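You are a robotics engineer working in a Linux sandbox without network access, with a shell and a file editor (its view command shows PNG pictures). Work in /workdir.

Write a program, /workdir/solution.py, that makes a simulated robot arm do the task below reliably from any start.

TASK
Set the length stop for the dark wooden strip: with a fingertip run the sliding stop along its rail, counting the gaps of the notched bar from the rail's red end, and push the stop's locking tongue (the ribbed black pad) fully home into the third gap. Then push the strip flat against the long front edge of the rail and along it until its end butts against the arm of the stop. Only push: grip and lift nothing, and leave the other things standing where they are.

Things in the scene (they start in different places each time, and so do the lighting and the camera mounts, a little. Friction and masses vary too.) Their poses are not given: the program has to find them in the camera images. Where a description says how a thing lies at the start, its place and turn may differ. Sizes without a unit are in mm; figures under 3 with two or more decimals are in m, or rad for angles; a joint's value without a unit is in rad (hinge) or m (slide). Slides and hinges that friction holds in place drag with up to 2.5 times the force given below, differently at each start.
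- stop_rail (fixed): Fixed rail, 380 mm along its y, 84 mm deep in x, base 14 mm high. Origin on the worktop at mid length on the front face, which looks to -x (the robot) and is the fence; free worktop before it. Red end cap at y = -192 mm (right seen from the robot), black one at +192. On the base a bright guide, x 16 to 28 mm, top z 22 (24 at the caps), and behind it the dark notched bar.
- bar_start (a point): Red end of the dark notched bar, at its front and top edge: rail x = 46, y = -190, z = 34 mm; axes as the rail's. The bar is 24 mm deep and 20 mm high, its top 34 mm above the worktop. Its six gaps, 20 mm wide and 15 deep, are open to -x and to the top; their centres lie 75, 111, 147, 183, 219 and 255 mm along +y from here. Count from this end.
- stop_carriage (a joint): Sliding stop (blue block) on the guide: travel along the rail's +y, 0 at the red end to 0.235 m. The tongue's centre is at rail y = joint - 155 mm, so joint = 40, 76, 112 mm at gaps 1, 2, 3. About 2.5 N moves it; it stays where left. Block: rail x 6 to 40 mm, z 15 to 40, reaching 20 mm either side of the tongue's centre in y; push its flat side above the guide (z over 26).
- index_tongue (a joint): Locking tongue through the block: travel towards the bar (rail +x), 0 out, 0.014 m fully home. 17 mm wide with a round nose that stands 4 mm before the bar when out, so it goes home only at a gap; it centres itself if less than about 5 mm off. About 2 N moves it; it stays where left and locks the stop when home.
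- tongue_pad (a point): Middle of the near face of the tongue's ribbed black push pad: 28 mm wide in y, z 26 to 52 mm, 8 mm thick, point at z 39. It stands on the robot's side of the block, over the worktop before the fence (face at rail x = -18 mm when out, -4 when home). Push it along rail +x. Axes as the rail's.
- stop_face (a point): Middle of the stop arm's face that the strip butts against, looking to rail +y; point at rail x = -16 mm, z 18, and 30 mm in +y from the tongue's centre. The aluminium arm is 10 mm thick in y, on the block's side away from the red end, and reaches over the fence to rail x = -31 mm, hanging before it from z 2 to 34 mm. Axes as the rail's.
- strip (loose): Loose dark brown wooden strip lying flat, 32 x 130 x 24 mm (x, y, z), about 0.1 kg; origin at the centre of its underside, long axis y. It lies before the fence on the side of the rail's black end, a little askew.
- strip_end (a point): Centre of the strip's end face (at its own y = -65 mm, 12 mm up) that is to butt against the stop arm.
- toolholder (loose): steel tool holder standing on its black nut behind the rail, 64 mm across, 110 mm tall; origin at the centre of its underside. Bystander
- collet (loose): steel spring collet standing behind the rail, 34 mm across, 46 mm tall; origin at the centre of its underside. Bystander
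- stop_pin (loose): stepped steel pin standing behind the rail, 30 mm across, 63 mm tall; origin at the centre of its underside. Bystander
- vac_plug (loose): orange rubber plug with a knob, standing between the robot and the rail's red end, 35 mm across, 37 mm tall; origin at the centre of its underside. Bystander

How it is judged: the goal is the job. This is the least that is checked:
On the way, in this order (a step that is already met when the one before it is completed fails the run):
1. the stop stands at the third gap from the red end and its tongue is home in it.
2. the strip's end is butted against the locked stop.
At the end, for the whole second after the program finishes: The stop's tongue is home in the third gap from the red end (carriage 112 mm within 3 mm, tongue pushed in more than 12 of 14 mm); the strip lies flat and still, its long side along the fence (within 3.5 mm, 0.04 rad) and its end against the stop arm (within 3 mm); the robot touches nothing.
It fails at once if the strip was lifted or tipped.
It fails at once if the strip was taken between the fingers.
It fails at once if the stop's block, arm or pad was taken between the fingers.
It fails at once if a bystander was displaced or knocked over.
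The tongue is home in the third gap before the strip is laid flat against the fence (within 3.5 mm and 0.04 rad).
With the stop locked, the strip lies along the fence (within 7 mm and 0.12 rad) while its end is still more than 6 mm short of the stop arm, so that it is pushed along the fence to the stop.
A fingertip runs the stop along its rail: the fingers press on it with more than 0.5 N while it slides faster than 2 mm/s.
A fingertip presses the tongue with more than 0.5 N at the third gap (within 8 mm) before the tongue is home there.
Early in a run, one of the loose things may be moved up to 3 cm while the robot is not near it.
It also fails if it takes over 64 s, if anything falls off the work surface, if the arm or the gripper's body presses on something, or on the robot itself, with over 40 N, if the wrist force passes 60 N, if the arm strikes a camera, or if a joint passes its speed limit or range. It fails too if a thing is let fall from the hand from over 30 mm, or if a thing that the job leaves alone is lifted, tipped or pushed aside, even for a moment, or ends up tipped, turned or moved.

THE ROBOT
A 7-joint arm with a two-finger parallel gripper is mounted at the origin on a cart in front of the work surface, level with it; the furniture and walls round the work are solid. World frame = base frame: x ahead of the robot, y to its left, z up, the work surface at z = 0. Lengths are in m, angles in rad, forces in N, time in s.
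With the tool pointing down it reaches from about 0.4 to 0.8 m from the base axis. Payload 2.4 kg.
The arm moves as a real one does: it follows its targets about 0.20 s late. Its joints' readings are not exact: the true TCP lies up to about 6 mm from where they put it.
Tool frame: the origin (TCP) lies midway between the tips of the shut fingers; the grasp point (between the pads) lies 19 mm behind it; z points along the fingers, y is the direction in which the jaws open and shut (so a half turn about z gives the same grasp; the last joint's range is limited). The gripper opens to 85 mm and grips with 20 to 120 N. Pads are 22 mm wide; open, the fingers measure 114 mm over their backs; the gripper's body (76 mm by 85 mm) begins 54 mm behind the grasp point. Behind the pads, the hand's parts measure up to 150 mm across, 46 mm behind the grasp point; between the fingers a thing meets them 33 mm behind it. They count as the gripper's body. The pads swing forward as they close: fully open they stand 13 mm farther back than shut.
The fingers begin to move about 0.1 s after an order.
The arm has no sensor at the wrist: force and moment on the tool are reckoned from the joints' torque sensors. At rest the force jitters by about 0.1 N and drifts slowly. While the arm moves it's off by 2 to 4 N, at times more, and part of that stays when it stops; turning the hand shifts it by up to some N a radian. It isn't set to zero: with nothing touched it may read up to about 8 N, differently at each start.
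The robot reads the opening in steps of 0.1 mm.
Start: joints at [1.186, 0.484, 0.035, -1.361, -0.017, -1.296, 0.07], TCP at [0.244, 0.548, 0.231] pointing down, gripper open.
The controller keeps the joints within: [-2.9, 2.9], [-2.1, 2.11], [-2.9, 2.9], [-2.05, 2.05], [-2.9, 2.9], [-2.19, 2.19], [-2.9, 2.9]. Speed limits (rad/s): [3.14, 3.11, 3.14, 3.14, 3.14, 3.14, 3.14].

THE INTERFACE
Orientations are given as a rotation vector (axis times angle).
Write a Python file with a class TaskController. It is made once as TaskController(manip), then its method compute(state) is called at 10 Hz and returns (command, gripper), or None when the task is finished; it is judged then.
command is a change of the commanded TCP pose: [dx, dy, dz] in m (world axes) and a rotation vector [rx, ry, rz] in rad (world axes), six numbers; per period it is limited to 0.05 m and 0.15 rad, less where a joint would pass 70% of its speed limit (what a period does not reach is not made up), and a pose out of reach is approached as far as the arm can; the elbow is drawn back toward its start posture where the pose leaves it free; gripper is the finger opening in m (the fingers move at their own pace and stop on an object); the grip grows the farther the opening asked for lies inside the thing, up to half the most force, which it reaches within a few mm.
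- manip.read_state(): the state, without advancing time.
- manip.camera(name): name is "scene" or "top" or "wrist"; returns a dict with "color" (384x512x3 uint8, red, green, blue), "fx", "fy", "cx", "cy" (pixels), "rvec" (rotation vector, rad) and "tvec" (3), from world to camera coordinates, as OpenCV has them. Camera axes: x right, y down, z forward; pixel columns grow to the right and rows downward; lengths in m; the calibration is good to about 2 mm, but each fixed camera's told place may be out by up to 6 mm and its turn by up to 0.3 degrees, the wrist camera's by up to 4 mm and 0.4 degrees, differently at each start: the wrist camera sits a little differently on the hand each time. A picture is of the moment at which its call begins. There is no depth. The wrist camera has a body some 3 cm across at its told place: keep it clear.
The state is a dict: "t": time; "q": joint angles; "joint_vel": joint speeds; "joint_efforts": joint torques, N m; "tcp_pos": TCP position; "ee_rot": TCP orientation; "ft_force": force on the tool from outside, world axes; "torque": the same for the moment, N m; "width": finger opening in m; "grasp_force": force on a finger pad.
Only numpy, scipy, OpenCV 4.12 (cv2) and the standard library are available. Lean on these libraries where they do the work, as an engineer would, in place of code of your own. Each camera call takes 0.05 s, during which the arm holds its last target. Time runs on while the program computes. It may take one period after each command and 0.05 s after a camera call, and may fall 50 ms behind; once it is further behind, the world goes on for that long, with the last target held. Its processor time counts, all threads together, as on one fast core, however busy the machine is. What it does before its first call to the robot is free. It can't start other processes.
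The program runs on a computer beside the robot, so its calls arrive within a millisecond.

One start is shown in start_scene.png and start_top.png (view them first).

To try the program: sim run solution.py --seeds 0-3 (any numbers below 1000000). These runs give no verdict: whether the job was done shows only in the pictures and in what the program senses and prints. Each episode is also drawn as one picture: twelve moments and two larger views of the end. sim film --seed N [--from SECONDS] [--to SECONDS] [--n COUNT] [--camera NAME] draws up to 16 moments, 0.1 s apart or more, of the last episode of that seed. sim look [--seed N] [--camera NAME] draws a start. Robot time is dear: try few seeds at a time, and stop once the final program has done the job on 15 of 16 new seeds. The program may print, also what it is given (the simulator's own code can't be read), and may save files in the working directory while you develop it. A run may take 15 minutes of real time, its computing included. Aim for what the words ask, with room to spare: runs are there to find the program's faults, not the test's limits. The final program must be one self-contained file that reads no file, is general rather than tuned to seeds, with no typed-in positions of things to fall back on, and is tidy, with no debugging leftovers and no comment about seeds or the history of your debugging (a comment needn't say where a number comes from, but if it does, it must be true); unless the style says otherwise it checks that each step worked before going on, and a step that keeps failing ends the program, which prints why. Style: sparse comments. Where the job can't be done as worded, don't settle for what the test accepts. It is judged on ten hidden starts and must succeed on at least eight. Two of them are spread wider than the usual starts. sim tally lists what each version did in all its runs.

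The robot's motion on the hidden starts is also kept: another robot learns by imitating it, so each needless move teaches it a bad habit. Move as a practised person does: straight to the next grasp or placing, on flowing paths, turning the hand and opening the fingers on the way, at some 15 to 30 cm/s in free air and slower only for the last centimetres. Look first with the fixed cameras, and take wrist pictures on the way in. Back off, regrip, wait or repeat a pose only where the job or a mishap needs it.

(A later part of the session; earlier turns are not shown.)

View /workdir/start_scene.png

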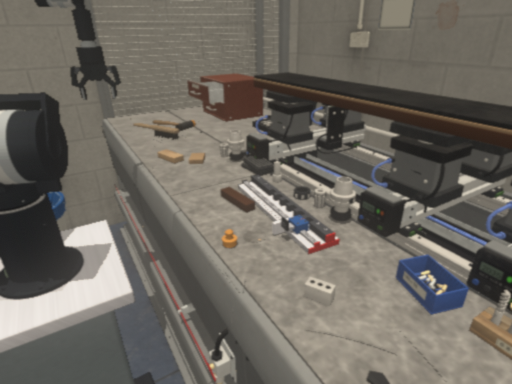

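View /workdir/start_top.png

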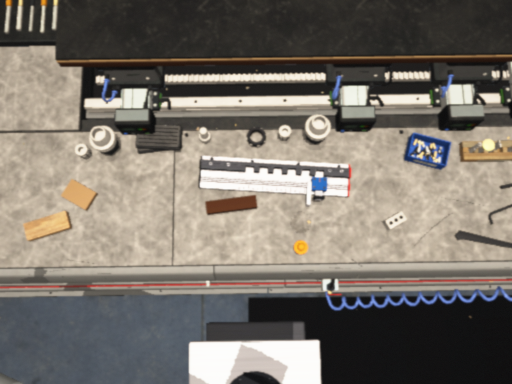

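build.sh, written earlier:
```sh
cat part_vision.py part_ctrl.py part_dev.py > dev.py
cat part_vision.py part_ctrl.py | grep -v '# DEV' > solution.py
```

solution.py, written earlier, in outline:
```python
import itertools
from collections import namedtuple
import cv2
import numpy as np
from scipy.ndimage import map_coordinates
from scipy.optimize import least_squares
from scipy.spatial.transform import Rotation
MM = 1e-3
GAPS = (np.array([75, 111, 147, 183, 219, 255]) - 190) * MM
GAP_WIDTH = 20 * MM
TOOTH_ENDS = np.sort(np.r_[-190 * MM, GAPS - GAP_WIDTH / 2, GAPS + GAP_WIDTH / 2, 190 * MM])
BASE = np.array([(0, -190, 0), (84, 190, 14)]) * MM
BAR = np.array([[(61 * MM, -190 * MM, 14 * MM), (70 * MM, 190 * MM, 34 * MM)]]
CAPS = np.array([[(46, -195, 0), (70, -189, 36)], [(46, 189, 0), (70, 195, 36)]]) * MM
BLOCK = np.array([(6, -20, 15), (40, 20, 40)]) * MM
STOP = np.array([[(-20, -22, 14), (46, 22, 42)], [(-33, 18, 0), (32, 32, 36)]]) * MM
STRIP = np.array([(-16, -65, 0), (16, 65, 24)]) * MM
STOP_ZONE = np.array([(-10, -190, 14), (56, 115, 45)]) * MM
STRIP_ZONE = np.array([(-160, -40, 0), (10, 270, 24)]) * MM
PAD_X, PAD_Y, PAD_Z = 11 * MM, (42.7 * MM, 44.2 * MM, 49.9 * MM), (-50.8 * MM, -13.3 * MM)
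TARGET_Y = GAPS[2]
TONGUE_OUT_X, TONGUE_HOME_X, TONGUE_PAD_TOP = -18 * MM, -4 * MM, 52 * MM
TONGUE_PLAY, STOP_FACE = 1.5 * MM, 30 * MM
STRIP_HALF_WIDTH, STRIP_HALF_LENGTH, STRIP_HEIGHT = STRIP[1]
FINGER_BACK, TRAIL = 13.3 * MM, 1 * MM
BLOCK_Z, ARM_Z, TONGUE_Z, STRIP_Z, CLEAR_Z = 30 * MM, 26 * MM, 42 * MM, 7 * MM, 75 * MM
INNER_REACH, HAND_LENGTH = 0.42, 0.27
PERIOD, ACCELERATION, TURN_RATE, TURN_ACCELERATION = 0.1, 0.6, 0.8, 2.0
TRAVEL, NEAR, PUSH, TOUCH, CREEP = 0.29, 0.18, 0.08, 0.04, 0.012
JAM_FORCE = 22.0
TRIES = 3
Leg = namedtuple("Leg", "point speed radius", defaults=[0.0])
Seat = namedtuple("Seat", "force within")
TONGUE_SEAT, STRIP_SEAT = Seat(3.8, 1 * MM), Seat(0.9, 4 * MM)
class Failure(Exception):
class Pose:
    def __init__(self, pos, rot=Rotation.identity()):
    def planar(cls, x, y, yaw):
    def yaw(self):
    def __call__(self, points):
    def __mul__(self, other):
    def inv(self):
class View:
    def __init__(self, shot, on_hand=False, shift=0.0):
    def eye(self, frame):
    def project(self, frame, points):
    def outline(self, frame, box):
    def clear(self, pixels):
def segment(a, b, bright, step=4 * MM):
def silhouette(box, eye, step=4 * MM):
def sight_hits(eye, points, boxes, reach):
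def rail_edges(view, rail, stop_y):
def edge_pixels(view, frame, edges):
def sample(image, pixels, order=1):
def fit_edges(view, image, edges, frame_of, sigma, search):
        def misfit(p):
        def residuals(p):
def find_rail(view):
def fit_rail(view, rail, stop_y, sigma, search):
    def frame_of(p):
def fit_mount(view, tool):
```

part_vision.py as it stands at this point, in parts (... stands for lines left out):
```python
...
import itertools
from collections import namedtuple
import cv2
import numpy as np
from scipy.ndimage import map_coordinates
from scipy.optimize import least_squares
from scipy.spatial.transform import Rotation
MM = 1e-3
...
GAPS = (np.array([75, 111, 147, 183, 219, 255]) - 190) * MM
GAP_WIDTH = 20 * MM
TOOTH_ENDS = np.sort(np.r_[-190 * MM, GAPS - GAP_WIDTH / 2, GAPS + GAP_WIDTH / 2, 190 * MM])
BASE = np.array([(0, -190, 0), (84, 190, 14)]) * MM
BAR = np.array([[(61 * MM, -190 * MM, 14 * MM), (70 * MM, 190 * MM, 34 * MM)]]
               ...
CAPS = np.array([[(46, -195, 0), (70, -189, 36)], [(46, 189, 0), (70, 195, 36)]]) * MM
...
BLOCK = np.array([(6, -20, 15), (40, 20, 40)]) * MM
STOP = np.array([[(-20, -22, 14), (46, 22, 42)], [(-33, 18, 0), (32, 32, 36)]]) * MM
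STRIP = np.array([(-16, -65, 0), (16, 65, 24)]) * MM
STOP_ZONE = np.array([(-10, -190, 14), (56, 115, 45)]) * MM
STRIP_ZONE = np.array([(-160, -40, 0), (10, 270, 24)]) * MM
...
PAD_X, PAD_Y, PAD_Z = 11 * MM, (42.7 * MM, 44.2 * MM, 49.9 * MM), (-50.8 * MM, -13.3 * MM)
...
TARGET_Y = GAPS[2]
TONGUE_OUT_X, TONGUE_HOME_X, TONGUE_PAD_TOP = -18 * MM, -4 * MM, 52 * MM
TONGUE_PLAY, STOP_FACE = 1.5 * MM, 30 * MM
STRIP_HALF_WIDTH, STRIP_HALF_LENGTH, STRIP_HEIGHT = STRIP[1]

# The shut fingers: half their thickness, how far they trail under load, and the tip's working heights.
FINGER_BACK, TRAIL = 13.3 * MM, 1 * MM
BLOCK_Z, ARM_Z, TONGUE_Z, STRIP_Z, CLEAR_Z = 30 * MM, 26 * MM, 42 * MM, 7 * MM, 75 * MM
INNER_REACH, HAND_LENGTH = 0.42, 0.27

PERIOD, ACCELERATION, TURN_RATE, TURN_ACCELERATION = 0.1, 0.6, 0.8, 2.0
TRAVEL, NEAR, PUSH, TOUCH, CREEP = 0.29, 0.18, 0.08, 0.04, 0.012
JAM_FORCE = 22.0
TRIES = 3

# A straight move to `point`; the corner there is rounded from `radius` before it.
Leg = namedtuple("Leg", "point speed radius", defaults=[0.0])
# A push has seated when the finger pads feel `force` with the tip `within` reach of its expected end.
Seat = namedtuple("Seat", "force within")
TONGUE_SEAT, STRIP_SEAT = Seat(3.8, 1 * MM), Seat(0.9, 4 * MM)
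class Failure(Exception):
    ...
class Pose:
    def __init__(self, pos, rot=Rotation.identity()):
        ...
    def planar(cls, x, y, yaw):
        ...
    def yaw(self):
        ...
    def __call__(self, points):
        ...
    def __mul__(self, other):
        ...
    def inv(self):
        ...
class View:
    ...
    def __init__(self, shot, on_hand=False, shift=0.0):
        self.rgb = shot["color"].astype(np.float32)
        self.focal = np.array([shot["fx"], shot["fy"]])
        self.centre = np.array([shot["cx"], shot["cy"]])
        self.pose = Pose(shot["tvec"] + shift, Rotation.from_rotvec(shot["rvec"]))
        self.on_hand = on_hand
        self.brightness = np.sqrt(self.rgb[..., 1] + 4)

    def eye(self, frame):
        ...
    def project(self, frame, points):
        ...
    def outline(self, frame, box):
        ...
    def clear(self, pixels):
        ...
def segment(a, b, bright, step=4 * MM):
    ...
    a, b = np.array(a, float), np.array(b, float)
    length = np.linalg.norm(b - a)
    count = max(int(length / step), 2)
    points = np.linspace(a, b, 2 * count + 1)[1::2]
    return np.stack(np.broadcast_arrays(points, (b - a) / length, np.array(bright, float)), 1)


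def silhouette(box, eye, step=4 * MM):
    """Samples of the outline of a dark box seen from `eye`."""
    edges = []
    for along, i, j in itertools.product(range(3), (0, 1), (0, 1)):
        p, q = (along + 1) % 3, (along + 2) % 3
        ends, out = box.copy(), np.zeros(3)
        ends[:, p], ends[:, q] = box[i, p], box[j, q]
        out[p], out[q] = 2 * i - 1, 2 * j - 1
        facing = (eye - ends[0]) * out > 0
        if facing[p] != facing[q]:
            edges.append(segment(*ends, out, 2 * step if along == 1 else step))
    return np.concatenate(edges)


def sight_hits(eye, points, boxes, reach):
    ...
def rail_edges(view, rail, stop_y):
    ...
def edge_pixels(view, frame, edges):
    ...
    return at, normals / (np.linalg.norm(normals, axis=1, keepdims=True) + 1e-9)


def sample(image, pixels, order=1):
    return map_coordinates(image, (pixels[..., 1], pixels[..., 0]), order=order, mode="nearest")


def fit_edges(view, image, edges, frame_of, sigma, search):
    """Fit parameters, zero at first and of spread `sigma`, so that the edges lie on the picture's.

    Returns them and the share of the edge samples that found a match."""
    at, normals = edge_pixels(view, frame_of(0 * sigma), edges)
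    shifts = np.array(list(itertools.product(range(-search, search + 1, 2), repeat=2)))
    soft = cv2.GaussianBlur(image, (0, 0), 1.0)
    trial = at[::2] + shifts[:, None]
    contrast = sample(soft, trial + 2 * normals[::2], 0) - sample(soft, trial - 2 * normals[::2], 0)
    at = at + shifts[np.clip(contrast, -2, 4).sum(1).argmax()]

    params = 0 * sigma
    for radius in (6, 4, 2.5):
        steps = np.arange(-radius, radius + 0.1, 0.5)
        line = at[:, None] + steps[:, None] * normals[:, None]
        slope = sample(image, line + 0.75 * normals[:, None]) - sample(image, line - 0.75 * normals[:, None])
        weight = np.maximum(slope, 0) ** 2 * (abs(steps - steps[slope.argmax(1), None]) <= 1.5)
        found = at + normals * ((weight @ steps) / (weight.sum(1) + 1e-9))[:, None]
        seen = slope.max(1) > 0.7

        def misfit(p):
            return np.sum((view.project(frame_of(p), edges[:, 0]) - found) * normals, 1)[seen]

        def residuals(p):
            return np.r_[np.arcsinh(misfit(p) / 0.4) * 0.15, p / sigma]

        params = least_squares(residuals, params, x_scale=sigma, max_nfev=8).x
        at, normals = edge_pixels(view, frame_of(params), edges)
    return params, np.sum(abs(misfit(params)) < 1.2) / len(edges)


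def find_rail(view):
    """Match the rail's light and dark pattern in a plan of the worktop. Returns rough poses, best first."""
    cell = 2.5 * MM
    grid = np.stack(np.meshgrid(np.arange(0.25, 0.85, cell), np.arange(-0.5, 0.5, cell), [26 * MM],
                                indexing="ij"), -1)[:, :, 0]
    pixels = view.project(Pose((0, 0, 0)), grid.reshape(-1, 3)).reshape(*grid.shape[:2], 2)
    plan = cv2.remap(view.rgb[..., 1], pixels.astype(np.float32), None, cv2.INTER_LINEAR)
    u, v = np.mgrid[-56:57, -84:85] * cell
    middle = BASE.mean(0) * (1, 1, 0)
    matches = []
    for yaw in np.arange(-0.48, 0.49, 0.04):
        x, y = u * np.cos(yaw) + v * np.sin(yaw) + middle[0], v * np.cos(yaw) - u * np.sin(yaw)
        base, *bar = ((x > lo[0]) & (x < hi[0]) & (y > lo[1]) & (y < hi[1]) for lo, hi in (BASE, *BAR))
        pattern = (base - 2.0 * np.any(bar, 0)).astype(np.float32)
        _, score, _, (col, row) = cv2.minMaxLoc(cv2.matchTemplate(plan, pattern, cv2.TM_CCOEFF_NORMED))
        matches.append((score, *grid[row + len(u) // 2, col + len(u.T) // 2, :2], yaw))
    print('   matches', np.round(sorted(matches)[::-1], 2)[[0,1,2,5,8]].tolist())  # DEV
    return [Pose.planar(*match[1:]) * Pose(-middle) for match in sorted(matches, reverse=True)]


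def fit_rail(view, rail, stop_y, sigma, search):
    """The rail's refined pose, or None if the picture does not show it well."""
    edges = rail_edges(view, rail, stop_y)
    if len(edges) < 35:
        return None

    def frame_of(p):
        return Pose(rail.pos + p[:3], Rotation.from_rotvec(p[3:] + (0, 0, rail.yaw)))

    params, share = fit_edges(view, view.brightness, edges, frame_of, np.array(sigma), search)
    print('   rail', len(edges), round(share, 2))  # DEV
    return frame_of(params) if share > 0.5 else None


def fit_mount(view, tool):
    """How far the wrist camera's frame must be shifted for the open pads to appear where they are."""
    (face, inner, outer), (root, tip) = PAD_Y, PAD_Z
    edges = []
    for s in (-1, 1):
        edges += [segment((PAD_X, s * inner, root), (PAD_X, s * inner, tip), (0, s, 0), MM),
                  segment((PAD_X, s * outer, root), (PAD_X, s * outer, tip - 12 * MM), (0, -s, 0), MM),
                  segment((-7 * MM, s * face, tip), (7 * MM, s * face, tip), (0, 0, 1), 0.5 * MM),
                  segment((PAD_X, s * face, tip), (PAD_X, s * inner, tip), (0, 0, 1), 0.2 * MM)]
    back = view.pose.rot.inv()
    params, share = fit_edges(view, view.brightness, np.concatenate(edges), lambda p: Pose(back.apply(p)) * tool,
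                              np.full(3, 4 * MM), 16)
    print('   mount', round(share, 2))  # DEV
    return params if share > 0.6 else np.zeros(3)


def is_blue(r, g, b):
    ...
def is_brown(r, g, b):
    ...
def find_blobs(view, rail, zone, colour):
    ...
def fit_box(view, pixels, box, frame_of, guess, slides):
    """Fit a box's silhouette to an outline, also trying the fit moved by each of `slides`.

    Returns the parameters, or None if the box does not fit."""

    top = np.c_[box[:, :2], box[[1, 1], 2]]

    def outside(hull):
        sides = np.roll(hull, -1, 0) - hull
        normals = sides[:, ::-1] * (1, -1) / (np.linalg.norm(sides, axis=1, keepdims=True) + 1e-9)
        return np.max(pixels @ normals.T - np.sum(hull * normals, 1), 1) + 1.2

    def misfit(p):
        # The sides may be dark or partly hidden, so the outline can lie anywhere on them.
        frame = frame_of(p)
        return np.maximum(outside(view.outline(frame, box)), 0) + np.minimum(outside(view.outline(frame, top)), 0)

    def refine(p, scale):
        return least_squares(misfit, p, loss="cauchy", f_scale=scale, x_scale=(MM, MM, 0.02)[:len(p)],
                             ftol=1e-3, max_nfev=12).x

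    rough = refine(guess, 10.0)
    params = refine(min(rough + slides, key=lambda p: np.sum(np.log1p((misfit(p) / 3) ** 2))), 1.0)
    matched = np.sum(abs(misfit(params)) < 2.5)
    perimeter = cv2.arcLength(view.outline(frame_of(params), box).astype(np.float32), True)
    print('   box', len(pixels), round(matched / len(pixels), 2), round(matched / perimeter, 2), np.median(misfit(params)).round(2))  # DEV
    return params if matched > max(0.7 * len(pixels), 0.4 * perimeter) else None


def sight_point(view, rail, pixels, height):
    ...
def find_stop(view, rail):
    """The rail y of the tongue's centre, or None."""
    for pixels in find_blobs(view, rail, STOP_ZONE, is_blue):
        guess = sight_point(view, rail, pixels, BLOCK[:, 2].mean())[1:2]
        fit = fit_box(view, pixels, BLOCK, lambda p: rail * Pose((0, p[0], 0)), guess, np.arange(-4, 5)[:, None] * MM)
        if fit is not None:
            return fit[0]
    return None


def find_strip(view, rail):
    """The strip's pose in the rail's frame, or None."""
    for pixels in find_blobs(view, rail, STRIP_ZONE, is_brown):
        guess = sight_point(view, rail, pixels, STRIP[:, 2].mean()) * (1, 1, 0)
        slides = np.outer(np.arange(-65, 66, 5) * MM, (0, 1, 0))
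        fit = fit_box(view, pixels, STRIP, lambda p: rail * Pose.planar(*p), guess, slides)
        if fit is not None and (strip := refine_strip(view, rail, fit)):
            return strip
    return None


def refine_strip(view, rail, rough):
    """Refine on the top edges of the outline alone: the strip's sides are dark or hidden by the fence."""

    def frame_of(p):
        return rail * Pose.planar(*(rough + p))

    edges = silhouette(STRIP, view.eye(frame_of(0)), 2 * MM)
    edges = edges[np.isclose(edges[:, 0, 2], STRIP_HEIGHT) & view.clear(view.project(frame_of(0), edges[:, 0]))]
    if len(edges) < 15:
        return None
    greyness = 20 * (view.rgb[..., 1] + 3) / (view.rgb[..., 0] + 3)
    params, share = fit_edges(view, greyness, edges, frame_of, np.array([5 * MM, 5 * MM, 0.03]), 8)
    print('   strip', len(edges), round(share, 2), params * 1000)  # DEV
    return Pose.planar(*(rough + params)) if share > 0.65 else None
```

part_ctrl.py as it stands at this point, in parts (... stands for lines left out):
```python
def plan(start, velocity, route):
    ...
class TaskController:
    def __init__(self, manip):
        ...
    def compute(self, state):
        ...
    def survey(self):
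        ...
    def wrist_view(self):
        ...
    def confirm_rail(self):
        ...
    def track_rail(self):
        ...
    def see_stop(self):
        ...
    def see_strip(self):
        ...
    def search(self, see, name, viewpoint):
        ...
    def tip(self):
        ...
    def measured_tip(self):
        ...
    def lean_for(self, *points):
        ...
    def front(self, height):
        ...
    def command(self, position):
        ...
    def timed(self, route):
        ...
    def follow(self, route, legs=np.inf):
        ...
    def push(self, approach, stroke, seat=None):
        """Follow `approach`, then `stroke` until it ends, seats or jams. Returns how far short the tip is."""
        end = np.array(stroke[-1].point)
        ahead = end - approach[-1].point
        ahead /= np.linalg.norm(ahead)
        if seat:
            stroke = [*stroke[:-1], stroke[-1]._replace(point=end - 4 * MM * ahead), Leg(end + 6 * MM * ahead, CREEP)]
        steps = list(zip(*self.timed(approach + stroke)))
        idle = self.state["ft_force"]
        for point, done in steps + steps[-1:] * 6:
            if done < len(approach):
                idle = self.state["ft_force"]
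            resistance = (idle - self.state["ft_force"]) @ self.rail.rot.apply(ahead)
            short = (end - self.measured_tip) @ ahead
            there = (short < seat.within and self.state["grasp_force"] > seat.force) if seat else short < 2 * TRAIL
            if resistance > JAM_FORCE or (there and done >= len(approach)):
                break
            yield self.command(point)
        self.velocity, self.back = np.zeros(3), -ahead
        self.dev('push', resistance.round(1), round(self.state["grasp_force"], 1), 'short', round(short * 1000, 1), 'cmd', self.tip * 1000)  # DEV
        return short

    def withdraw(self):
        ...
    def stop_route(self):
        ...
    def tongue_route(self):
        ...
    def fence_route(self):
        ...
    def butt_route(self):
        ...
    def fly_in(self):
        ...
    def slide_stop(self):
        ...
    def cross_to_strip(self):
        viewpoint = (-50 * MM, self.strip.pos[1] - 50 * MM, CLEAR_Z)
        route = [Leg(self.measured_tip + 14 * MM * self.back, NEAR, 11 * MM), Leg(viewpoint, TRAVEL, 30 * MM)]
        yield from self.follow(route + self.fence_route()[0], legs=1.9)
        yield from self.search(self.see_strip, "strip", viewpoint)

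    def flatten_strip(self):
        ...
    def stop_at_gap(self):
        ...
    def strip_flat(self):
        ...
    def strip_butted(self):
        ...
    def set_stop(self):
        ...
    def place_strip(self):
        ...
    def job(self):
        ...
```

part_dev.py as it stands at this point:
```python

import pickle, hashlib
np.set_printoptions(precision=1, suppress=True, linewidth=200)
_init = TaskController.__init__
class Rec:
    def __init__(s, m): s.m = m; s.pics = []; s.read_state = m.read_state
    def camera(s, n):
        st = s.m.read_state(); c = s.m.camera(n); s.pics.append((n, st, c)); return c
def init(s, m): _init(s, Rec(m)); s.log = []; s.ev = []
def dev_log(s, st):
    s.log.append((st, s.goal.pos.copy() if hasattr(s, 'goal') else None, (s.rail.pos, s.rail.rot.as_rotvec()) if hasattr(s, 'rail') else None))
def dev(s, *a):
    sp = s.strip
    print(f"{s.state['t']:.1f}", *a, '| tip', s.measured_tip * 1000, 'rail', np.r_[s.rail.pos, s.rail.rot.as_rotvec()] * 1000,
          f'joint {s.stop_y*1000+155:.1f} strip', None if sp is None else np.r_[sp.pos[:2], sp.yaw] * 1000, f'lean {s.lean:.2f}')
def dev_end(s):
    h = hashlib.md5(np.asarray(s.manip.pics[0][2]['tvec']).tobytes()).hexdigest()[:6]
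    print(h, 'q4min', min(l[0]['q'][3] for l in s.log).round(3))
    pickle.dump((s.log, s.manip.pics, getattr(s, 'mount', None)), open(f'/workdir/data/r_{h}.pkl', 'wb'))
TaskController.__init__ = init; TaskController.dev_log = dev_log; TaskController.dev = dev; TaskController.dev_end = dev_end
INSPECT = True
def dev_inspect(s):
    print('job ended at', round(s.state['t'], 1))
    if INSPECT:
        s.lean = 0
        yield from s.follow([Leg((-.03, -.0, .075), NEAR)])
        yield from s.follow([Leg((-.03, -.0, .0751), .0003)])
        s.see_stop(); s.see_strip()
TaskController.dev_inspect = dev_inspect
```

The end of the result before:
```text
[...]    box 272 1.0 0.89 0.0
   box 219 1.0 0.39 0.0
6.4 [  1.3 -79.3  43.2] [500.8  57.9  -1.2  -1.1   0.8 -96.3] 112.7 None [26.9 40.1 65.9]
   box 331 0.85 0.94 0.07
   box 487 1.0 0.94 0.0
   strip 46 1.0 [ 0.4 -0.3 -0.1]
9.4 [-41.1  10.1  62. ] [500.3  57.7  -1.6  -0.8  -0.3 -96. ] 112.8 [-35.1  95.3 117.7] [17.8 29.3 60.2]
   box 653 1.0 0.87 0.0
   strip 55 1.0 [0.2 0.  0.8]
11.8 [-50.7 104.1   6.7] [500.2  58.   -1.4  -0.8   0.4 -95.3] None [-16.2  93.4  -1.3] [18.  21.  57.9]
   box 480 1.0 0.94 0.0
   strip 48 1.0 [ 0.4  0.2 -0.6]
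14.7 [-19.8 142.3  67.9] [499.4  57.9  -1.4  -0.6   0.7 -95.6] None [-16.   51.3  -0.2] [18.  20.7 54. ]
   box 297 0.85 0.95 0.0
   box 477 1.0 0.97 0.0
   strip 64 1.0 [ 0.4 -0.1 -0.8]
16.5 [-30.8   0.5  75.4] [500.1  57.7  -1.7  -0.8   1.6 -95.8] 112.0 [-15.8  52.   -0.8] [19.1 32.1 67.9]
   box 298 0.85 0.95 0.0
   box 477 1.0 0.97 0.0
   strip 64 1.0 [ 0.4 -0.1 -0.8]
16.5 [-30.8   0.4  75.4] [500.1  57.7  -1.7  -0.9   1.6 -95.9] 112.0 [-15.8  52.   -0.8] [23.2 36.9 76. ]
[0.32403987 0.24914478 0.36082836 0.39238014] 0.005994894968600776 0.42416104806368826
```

```bash
cd /workdir; cat > t5.py <<'E'
import pickle,glob
from solution import *
S=[l[0] for f in glob.glob('data/r_*.pkl') for l in pickle.load(open(f,'rb'))[0]]
P=np.array([s['tcp_pos'] for s in S]);Z=Rotation.from_rotvec([s['ee_rot'] for s in S]).as_matrix()[:,:,2];q=np.array([s['q'][3] for s in S])
r=np.hypot(P[:,0],P[:,1]);l=-(Z[:,0]*P[:,0]+Z[:,1]*P[:,1])/r
m=q<-1.93
A=np.c_[r*0+1,r-.41,P[:,2],l][m];c=np.linalg.lstsq(A,q[m],rcond=None)[0];print(c,(A@c-q[m]).std(),c[3]/c[1])
for i in np.argsort(q)[:8]:print(S[i]['t'],P[i],r[i],l[i],q[i])
E
python3 t5.py
python3 - <<'E'
import pickle,cv2,numpy as np
ims=[]
for h in '7369c7 95e044 e2861d 4374b6'.split():
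    log,pics,m=pickle.load(open(f'/workdir/data/r_{h}.pkl','rb'))
    ims.append(cv2.resize(pics[-1][2]['color'][50:250,170:420],None,fx=3,fy=3,interpolation=cv2.INTER_CUBIC))
cv2.imwrite('/workdir/pics/z.png',np.vstack([np.hstack(ims[:2]),np.hstack(ims[2:])])[...,::-1])
E
```

View /workdir/pics/z.png

```text
[-2.03914109  1.86082481  0.32761106  0.53649488] 0.010681486294354142 0.2883102562178858
10.6083 [0.38364333 0.08531314 0.01268232] 0.39301468027955816 0.11233468863617023 -2.029757442022711
10.5083 [0.3835758  0.08549845 0.0215432 ] 0.39298903169183674 0.11008648507111925 -2.0296238313929735
10.4083 [0.38451902 0.08541454 0.03432504] 0.393891504669864 0.10798977913761033 -2.026009213853347
10.7083 [0.38561743 0.0857962  0.0082402 ] 0.3950465708758778 0.11278476876489128 -2.024926896959905
10.3083 [0.38636181 0.08441923 0.04815779] 0.3954769994701347 0.10682464603233764 -2.0190591549868215
10.8083 [0.39058548 0.08610134 0.00692273] 0.3999630657971215 0.1095286136558061 -2.01452801179897
14.6 [0.41133537 0.1332307  0.01171304] 0.43237391607792247 0.0033910636227594522 -2.0090685733729567
14.5 [0.41072979 0.13342904 0.02004772] 0.43185908108037435 0.0018500188449658284 -2.0086264724939396
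```

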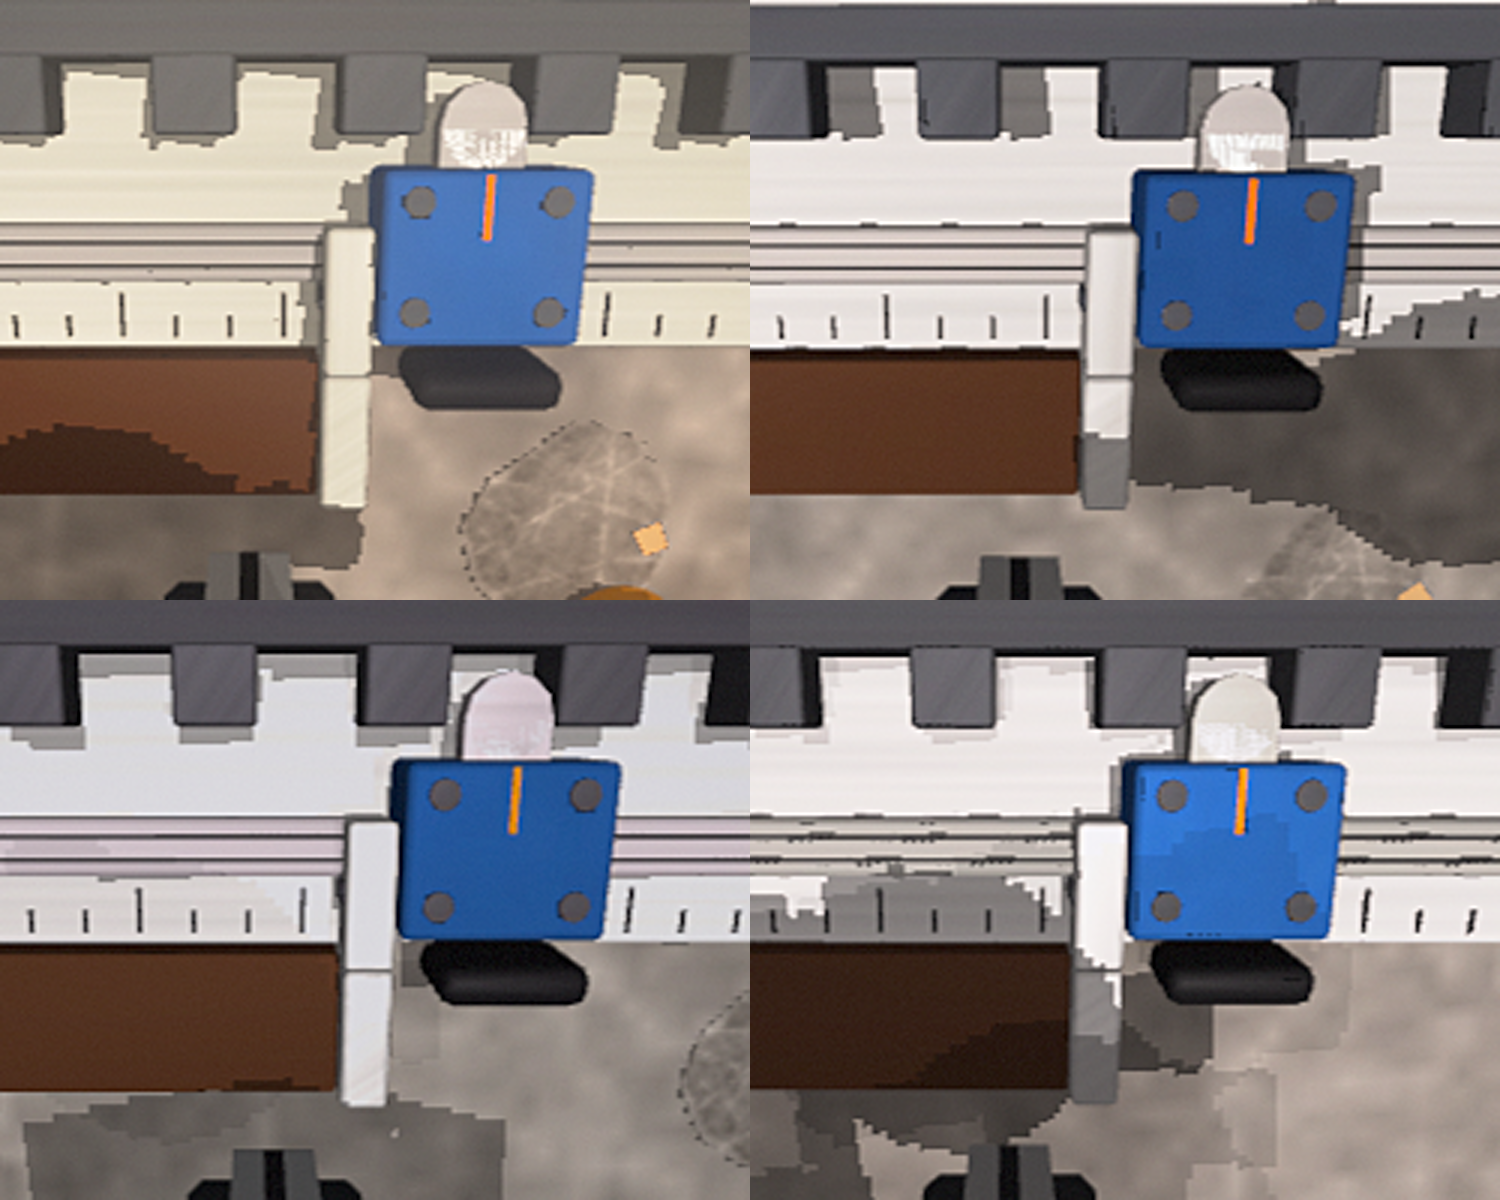

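```bash
cd /workdir; python3 - <<'E'
def rep(a,b):
    global s
    assert s.count(a)==1,(s.count(a),a)
    s=s.replace(a,b)
s=open('part_vision.py').read()
s=s[:s.index("\n\ndef refine_strip(")]
rep('''        if fit is not None and (strip := refine_strip(view, rail, fit)):
            return strip
''','''        if fit is not None:
            return Pose.planar(*fit)
''')
rep("def fit_edges(view, image, edges,","def fit_edges(view, edges,")
s=s.replace("fit_edges(view, view.brightness, ","fit_edges(view, ")
rep("        self.brightness = np.sqrt(self.rgb[..., 1] + 4)\n","")
rep("    at, normals = edge_pixels(view, frame_of(0 * sigma), edges)\n","    image = np.sqrt(view.rgb[..., 1] + 4)\n    at, normals = edge_pixels(view, frame_of(0 * sigma), edges)\n")
rep("def silhouette(box, eye, step=4 * MM):","def silhouette(box, eye):")
rep("2 * step if along == 1 else step","8 * MM if along == 1 else 4 * MM")
rep('''        frame = frame_of(p)
        return np.maximum(outside(view.outline(frame, box)), 0) + np.minimum(outside(view.outline(frame, top)), 0)
''','''        frame = frame_of(p)
        off_box, off_top = outside(view.outline(frame, box)), outside(view.outline(frame, top))
        return np.maximum(off_box, 0.08 * off_box) + np.minimum(off_top, 0)
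''')
rep("1), 1) + 1.2","1), 1) + 0.7")
rep("0.42, 0.27","0.435, 0.26")
rep("0.29, 0.18, 0.08, 0.04, 0.012","0.29, 0.2, 0.1, 0.04, 0.012")
rep("    print('   matches', np.round(sorted(matches)[::-1], 2)[[0,1,2,5,8]].tolist())  # DEV\n","")
rep("    print('   rail', len(edges), round(share, 2))  # DEV\n","    if share < .68: print('   rail', len(edges), round(share, 2))  # DEV\n")
rep("    print('   mount'","    if share < .8: print('   mount'")
rep("    print('   box'","    if matched < .78 * len(pixels) or matched < .65 * perimeter: print('   box'")
open('part_vision.py','w').write(s)
s=open('part_ctrl.py').read()
rep("0, 0.35)","0, 0.4)")
rep("point=end - 4 * MM * ahead","point=end - 4.5 * MM * ahead")
rep("viewpoint = (-50 * MM, self.strip.pos[1] - 50 * MM, CLEAR_Z)","viewpoint = self.strip.pos + (-20 * MM, -45 * MM, CLEAR_Z + 5 * MM)")
rep("legs=1.9)","legs=1.95)")
open('part_ctrl.py','w').write(s)
E
sed -i 's/^INSPECT = True/INSPECT = False/' part_dev.py
sh build.sh; sim run dev.py --seeds 6,8-12 | cut -c1-210
```

```text
seed 6: ran (16.28 s, 0.38 s of it while the program computed)
  peaks (forces smoothed over 0.04 s; joint_speed as a share of its limit): {'wrist_N': 11.88, 'joint_speed': 0.22}
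  printed:
    0.0 survey [ 2.3  0.4 -3.2] | tip [-256.6  535.6  231.2] rail [481.5   3.9  -0.    0.   -0.  -35.1] joint 54.3 strip [-40.6 128.4  73.7] lean 0.00
    2.7 confirm | tip [-10.9  27.6 155.8] rail [480.8   1.9  -0.7  -0.7  -0.3 -54. ] joint 55.0 strip [-40.6 128.4  73.7] lean 0.00
    3.3 see_stop True | tip [ 20.7 -76.7 120.1] rail [481.7   2.1  -0.9  -0.6   0.2 -53.7] joint 54.7 strip [-40.6 128.4  73.7] lean 0.00
    5.7 push 5.7 3.4 short 2.0 cmd [ 23.  -75.3  30. ] | tip [ 22.2 -77.3  30. ] rail [481.7   2.1  -0.9  -0.6   0.2 -53.7] joint 54.7 strip [-40.6 128.4  73.7] lean 0.00
    6.2 see_stop True | tip [  1.1 -78.1  43.1] rail [481.8   1.9  -1.1  -0.6   0.8 -53.8] joint 110.8 strip [-40.6 128.4  73.7] lean 0.00
    8.3 push 9.2 3.9 short 0.2 cmd [-11.8 -43.   42. ] | tip [-15.2 -42.6  41.8] rail [481.8   1.9  -1.1  -0.6   0.8 -53.8] joint 110.8 strip [-40.6 128.4  73.7] lean 0.00
    9.2 see_strip True | tip [-47.3  40.1  67. ] rail [481.2   1.6  -1.1   0.1   0.1 -53.9] joint 110.8 strip [-39.4 128.7  70.4] lean 0.03
    11.2 push 7.6 2.8 short 1.2 cmd [-41.  127.5   7. ] | tip [-44.6 127.6   7. ] rail [481.2   1.6  -1.1   0.1   0.1 -53.9] joint 110.8 strip [-39.4 128.7  70.4] lean 0.03
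    11.7 see_strip True | tip [-50.4 139.1   6.6] rail [480.5   1.6  -1.    0.3   0.  -53.1] joint 110.8 strip [-16.  127.9   1. ] lean 0.03
    14.0 push 3.9 2.3 short -0.2 cmd [-21.4 127.8   7. ] | tip [-21.3 130.1   7.1] rail [480.5   1.6  -1.    0.3   0.  -53.1] joint 110.8 strip [-16.  127.9   1. ] lean 0.03
    14.9 see_strip True | tip [-20.4 140.6  68.6] rail [480.    1.9  -1.2  -0.7   0.7 -53.5] joint 110.8 strip [-16.   50.7   1.3] lean 0.03
    job ended at 14.9
    Done: the stop is locked in the third gap and the strip is butted against it.
    e2861d q4min -1.997
seed 8: ran (17.08 s, 0.63 s of it while the program computed)
  peaks (forces smoothed over 0.04 s; joint_speed as a share of its limit): {'wrist_N': 15.5, 'joint_speed': 0.2}
  printed:
    0.0 survey [-0.3  0.7 -1.1] | tip [-187.1  468.6  231.2] rail [469.7  96.9  -0.    0.   -0.   84.1] joint 47.8 strip [ -43.8  117.8 -150.9] lean 0.00
    2.6 confirm | tip [ -8.9  30.3 155.7] rail [471.3  93.2   0.1  -0.9  -0.2  65.1] joint 49.8 strip [ -43.8  117.8 -150.9] lean 0.00
    3.1 see_stop True | tip [ 18.1 -78.3 120.2] rail [472.3  94.2  -0.2  -0.5   0.4  64.9] joint 48.6 strip [ -43.8  117.8 -150.9] lean 0.00
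    5.6 push 5.6 3.0 short 1.6 cmd [ 23.  -75.3  30. ] | tip [ 22.  -76.9  29.9] rail [472.3  94.2  -0.2  -0.5   0.4  64.9] joint 48.6 strip [ -43.8  117.8 -150.9] lean 0.00
    6.1 see_stop True | tip [  1.9 -79.7  42.9] rail [471.6  95.5  -0.3  -0.8   0.3  65.1] joint 108.8 strip [ -43.8  117.8 -150.9] lean 0.01
    7.0 see_stop True | tip [-26.5 -80.6  66.5] rail [472.1  94.8  -0.6  -0.6   0.5  65.6] joint 109.4 strip [ -43.8  117.8 -150.9] lean 0.01
    9.0 push 8.9 4.4 short 0.5 cmd [-11.5 -43.   42. ] | tip [-15.6 -42.2  41.9] rail [472.1  94.8  -0.6  -0.6   0.5  65.6] joint 109.4 strip [ -43.8  117.8 -150.9] lean 0.01
       rail 113 0.66
    9.9 see_strip True | tip [-49.7  37.2  68. ] rail [470.6  95.1  -0.5   0.3  -0.   65.6] joint 109.4 strip [ -43.3  116.3 -155.5] lean 0.01
    11.8 push 3.5 1.6 short 1.3 cmd [-41.6 118.7   7. ] | tip [-44.7 118.7   7. ] rail [470.6  95.1  -0.5   0.3  -0.   65.6] joint 109.4 strip [ -43.3  116.3 -155.5] lean 0.02
    12.3 see_strip True | tip [-50.2 131.1   6.8] rail [469.6  95.1  -0.4  -0.3   0.   66.1] joint 109.4 strip [-15.9 119.4  -2.7] lean 0.02
    14.7 push 5.0 3.1 short -1.1 cmd [-21.2 126.7   7. ] | tip [-21.1 129.2   7.1] rail [469.6  95.1  -0.4  -0.3   0.   66.1] joint 109.4 strip [-15.9 119.4  -2.7] lean 0.02
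    15.6 see_strip True | tip [-20.3 140.2  68.4] rail [469.2  94.8  -0.6  -1.2   0.8  66. ] joint 109.4 strip [-16.2  49.9  -5.2] lean 0.02
    job ended at 15.6
    Done: the stop is locked in the third gap and the strip is butted against it.
    a7ba6d q4min -1.997
seed 9: ran (16.59 s, 0.49 s of it while the program computed)
  peaks (forces smoothed over 0.04 s; joint_speed as a share of its limit): {'wrist_N': 15.52, 'joint_speed': 0.21}
  printed:
    0.0 survey [ 2.7 -0.1 -1.3] | tip [-197.8  545.1  231.2] rail [485.6  21.   -0.   -0.   -0.   81.9] joint 39.7 strip [ -34.8  137.3 -198.1] lean 0.00
    2.9 confirm | tip [  3.1  21.5 152.3] rail [480.6  13.8   0.1  -0.7  -0.4  65.6] joint 40.9 strip [ -34.8  137.3 -198.1] lean 0.00
    3.4 see_stop True | tip [ 25.1 -86.5 117.1] rail [481.2  14.4  -0.1   0.   -0.2  64.6] joint 40.1 strip [ -34.8  137.3 -198.1] lean 0.00
    5.7 push 4.5 1.6 short 1.2 cmd [ 23.  -75.3  30. ] | tip [ 22.8 -76.5  30.1] rail [481.2  14.4  -0.1   0.   -0.2  64.6] joint 40.1 strip [ -34.8  137.3 -198.1] lean 0.00
    6.2 see_stop True | tip [  2.9 -78.7  43.3] rail [480.1  15.2  -0.3  -0.1   0.1  64.7] joint 110.5 strip [ -34.8  137.3 -198.1] lean 0.00
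    8.4 push 11.6 4.9 short 0.0 cmd [-10.6 -43.   42. ] | tip [-15.  -42.9  41.9] rail [480.1  15.2  -0.3  -0.1   0.1  64.7] joint 110.5 strip [ -34.8  137.3 -198.1] lean 0.00
    9.4 see_strip True | tip [-46.6  60.4  71.3] rail [479.3  16.1  -0.6  -0.3  -0.6  66.2] joint 110.5 strip [ -34.2  136.8 -191.6] lean 0.05
    11.2 push 3.1 1.3 short 1.3 cmd [-42.5 139.9   7. ] | tip [-45.3 139.9   7. ] rail [479.3  16.1  -0.6  -0.3  -0.6  66.2] joint 110.5 strip [ -34.2  136.8 -191.6] lean 0.06
    11.7 see_strip True | tip [-51.1 153.3   6.8] rail [478.5  15.3  -0.6  -0.2  -0.1  66.2] joint 110.5 strip [-16.4 140.7   2.8] lean 0.06
    14.3 push 3.5 1.8 short -0.9 cmd [-21.9 126.8   7. ] | tip [-21.8 129.4   7. ] rail [478.5  15.3  -0.6  -0.2  -0.1  66.2] joint 110.5 strip [-16.4 140.7   2.8] lean 0.06
    15.2 see_strip True | tip [-21.2 140.1  68.1] rail [478.7  14.8  -0.7  -0.4  -0.   65.9] joint 110.5 strip [-16.   49.8   0. ] lean 0.06
    job ended at 15.2
    Done: the stop is locked in the third gap and the strip is butted against it.
    760883 q4min -2.0
seed 10: ran (16.54 s, 0.34 s of it while the program computed)
  peaks (forces smoothed over 0.04 s; joint_speed as a share of its limit): {'wrist_N': 18.7, 'joint_speed': 0.21}
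  printed:
    0.0 survey [-1.4  1.3  1.9] | tip [-284.   494.8  231.2] rail [ 472.9   25.6   -0.    -0.    -0.  -108.1] joint 27.2 strip [-48.5 128.7 -40.4] lean 0.00
    2.8 confirm | tip [ -8.1   9.1 150.9] rail [ 473.9   19.3   -0.3    0.3   -0.1 -121. ] joint 29.3 strip [-48.5 128.7 -40.4] lean 0.00
    3.2 see_stop True | tip [ 20.8 -97.  115.7] rail [ 474.5   19.6   -0.5    0.3   -0.  -121.7] joint 28.4 strip [-48.5 128.7 -40.4] lean 0.00
    5.9 push 5.1 3.5 short 2.0 cmd [ 23.  -75.3  30. ] | tip [ 22.2 -77.3  30.1] rail [ 474.5   19.6   -0.5    0.3   -0.  -121.7] joint 28.4 strip [-48.5 128.7 -40.4] lean 0.00
    6.4 see_stop True | tip [  2.3 -77.6  43.2] rail [ 474.1   19.2   -0.9    0.5    0.5 -121.3] joint 111.0 strip [-48.5 128.7 -40.4] lean 0.04
    8.6 push 10.5 5.0 short 0.2 cmd [-11.1 -43.   42. ] | tip [-15.6 -42.7  41.9] rail [ 474.1   19.2   -0.9    0.5    0.5 -121.3] joint 111.0 strip [-48.5 128.7 -40.4] lean 0.04
    9.5 see_strip True | tip [-51.4  37.9  66. ] rail [ 473.4   19.    -0.9   -0.    -0.  -121.5] joint 111.0 strip [-47.7 129.2 -29.8] lean 0.02
    11.4 push 4.7 1.3 short 1.4 cmd [-41.8 129.7   7. ] | tip [-44.6 129.7   7.1] rail [ 473.4   19.    -0.9   -0.    -0.  -121.5] joint 111.0 strip [-47.7 129.2 -29.8] lean 0.02
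    11.9 see_strip True | tip [-50.3 142.6   6.8] rail [ 472.5   18.8   -0.7    0.3   -0.1 -120.8] joint 111.0 strip [-16.  130.4  -2.9] lean 0.02
    14.3 push 6.6 2.6 short 0.2 cmd [-21.2 127.9   7. ] | tip [-21.2 130.5   7. ] rail [ 472.5   18.8   -0.7    0.3   -0.1 -120.8] joint 111.0 strip [-16.  130.4  -2.9] lean 0.02
    15.2 see_strip True | tip [-20.6 140.9  68.5] rail [ 472.5   19.3   -1.    -0.8    0.8 -120.6] joint 111.0 strip [-16.2  51.1   0.8] lean 0.02
    job ended at 15.2
    Done: the stop is locked in the third gap and the strip is butted against it.
    50b669 q4min -1.992
seed 11: ran (19.45 s)
  peaks (forces smoothed over 0.04 s; joint_speed as a share of its limit): {'wrist_N': 15.25, 'joint_speed': 0.21}
  printed:
    0.0 survey [2.2 2.2 1.6] | tip [-275.6  454.7  231.2] rail [ 453.1   59.3   -0.     0.    -0.  -140.6] joint 8.2 strip [-33.8  98.1 191.6] lean 0.00
       box 241 0.77 0.9 -0.61
    2.3 confirm | tip [-25.3  26.7 155.3] rail [ 462.5   51.9    0.3   -0.4   -1.5 -159.9] joint 11.8 strip [-33.8  98.1 191.6] lean 0.00
    2.9 see_stop True | tip [  15.4 -108.3  114.8] rail [ 463.7   53.6    0.5   -0.8   -0.4 -160.7] joint 9.1 strip [-33.8  98.1 191.6] lean 0.00
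    5.8 push 7.8 4.6 short 1.8 cmd [ 23.  -75.3  30. ] | tip [ 22.  -77.1  30. ] rail [ 463.7   53.6    0.5   -0.8   -0.4 -160.7] joint 9.1 strip [-33.8  98.1 191.6] lean 0.00
       rail 207 0.5
    6.3 see_stop True | tip [  3.8 -80.7  42.1] rail [ 462.8   56.8    0.3    0.2    0.4 -160.3] joint 106.5 strip [-33.8  98.1 191.6] lean 0.09
    7.2 see_stop True | tip [-26.3 -82.6  66. ] rail [ 463.4   55.9    0.1   -1.1   -0.2 -159.1] joint 106.9 strip [-33.8  98.1 191.6] lean 0.09
    7.6 see_stop True | tip [-20.  -83.4  76.8] rail [ 463.7   55.7   -0.2   -0.2    0.1 -158.3] joint 106.9 strip [-33.8  98.1 191.6] lean 0.09
    9.2 push 5.3 4.0 short 1.5 cmd [ 23.  -75.3  30. ] | tip [ 23.3 -76.8  30.2] rail [ 463.7   55.7   -0.2   -0.2    0.1 -158.3] joint 106.9 strip [-33.8  98.1 191.6] lean 0.09
       rail 206 0.45
    9.7 see_stop True | tip [  0.9 -78.3  42.6] rail [ 463.7   55.7   -0.2   -0.2    0.1 -158.3] joint 109.8 strip [-33.8  98.1 191.6] lean 0.09
    11.7 push 6.0 3.8 short 0.9 cmd [-12.8 -43.   42. ] | tip [-16.8 -42.   41.9] rail [ 463.7   55.7   -0.2   -0.2    0.1 -158.3] joint 109.8 strip [-33.8  98.1 191.6] lean 0.09
    12.6 see_strip True | tip [-45.3  30.   69.8] rail [ 461.9   56.4   -0.7   -1.    -0.7 -159. ] joint 109.8 strip [-33.8  99.2 176. ] lean 0.00
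    14.4 push 2.9 1.5 short 0.6 cmd [-40.9  96.4   7. ] | tip [-43.7  96.4   7.1] rail [ 461.9   56.4   -0.7   -1.    -0.7 -159. ] joint 109.8 strip [-33.8  99.2 176. ] lean 0.01
    14.9 see_strip True | tip [-50.8 106.7   6.5] rail [ 461.8   57.6   -0.3    0.5   -0.2 -158.9] joint 109.8 strip [-15.8  95.5  -2.9] lean 0.01
    17.2 push 3.5 2.1 short -1.8 cmd [-20.9 125.    7. ] | tip [-21.  128.6   7.1] rail [ 461.8   57.6   -0.3    0.5   -0.2 -158.9] joint 109.8 strip [-15.8  95.5  -2.9] lean 0.01
    18.1 see_strip True | tip [-20.3 140.5  67.1] rail [ 461.1   56.7   -0.1   -0.4   -0.4 -158.8] joint 109.8 strip [-16.5  50.   -5.5] lean 0.01
    job ended at 18.1
    Done: the stop is locked in the third gap and the strip is butted against it.
    03076d q4min -1.991
seed 12: ran (16.06 s, 0.06 s of it while the program computed)
  peaks (forces smoothed over 0.04 s; joint_speed as a share of its limit): {'wrist_N': 10.9, 'joint_speed': 0.22}
  printed:
    0.0 survey [ 0.8 -1.  -3.1] | tip [-265.6  518.9  231.2] rail [ 455.7    5.1   -0.    -0.    -0.  -101.2] joint 19.3 strip [-47.4 129.  155. ] lean 0.00
    2.6 confirm | tip [ -9.7  23.4 153.9] rail [ 455.6   -2.    -0.6   -0.5   -0.1 -116.3] joint 19.9 strip [-47.4 129.  155. ] lean 0.00
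    3.1 see_stop True | tip [  21.1 -111.   111.7] rail [ 457.1   -1.9   -0.8   -0.1    0.2 -116.7] joint 19.3 strip [-47.4 129.  155. ] lean 0.00
    5.7 push 3.7 1.5 short 0.9 cmd [ 23.  -75.3  30. ] | tip [ 22.6 -76.2  29.8] rail [ 457.1   -1.9   -0.8   -0.1    0.2 -116.7] joint 19.3 strip [-47.4 129.  155. ] lean 0.00
    6.2 see_stop True | tip [  4.1 -76.5  42.4] rail [ 456.7   -2.3   -1.    -0.7    0.3 -116.4] joint 112.3 strip [-47.4 129.  155. ] lean 0.10
    8.2 push 9.1 4.0 short 0.3 cmd [-13. -43.  42.] | tip [-16.4 -42.6  41.9] rail [ 456.7   -2.3   -1.    -0.7    0.3 -116.4] joint 112.3 strip [-47.4 129.  155. ] lean 0.10
    9.1 see_strip True | tip [-51.   39.9  67. ] rail [ 455.5   -2.7   -1.    -0.4   -0.1 -116.5] joint 112.3 strip [-46.1 128.2 159.4] lean 0.12
    11.1 push 3.7 1.2 short 1.6 cmd [-43.8 125.7   7. ] | tip [-46.7 125.7   7.1] rail [ 455.5   -2.7   -1.    -0.4   -0.1 -116.5] joint 112.3 strip [-46.1 128.2 159.4] lean 0.12
    11.6 see_strip True | tip [-51.3 137.9   7. ] rail [ 454.4   -2.7   -1.    -0.1   -0.1 -115.4] joint 112.3 strip [-16.1 125.9   0.1] lean 0.12
    13.8 push 4.6 1.5 short 0.8 cmd [-23.  128.6   7. ] | tip [-22.8 131.1   7.1] rail [ 454.4   -2.7   -1.    -0.1   -0.1 -115.4] joint 112.3 strip [-16.1 125.9   0.1] lean 0.12
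    14.7 see_strip True | tip [-22.1 141.6  68.3] rail [ 454.1   -2.3   -1.1   -0.8    0.7 -115.6] joint 112.3 strip [-16.1  50.9  -3.7] lean 0.12
    job ended at 14.7
    Done: the stop is locked in the third gap and the strip is butted against it.
    a5f3c2 q4min -1.985
seed 6 drawn, picture: /workdir/pics/film_22_6.png
seed 8 drawn, picture: /workdir/pics/film_22_8.png
seed 9 drawn, picture: /workdir/pics/film_22_9.png
seed 10 drawn, picture: /workdir/pics/film_22_10.png
seed 11 drawn, picture: /workdir/pics/film_22_11.png
seed 12 drawn, picture: /workdir/pics/film_22_12.png
6 run
```

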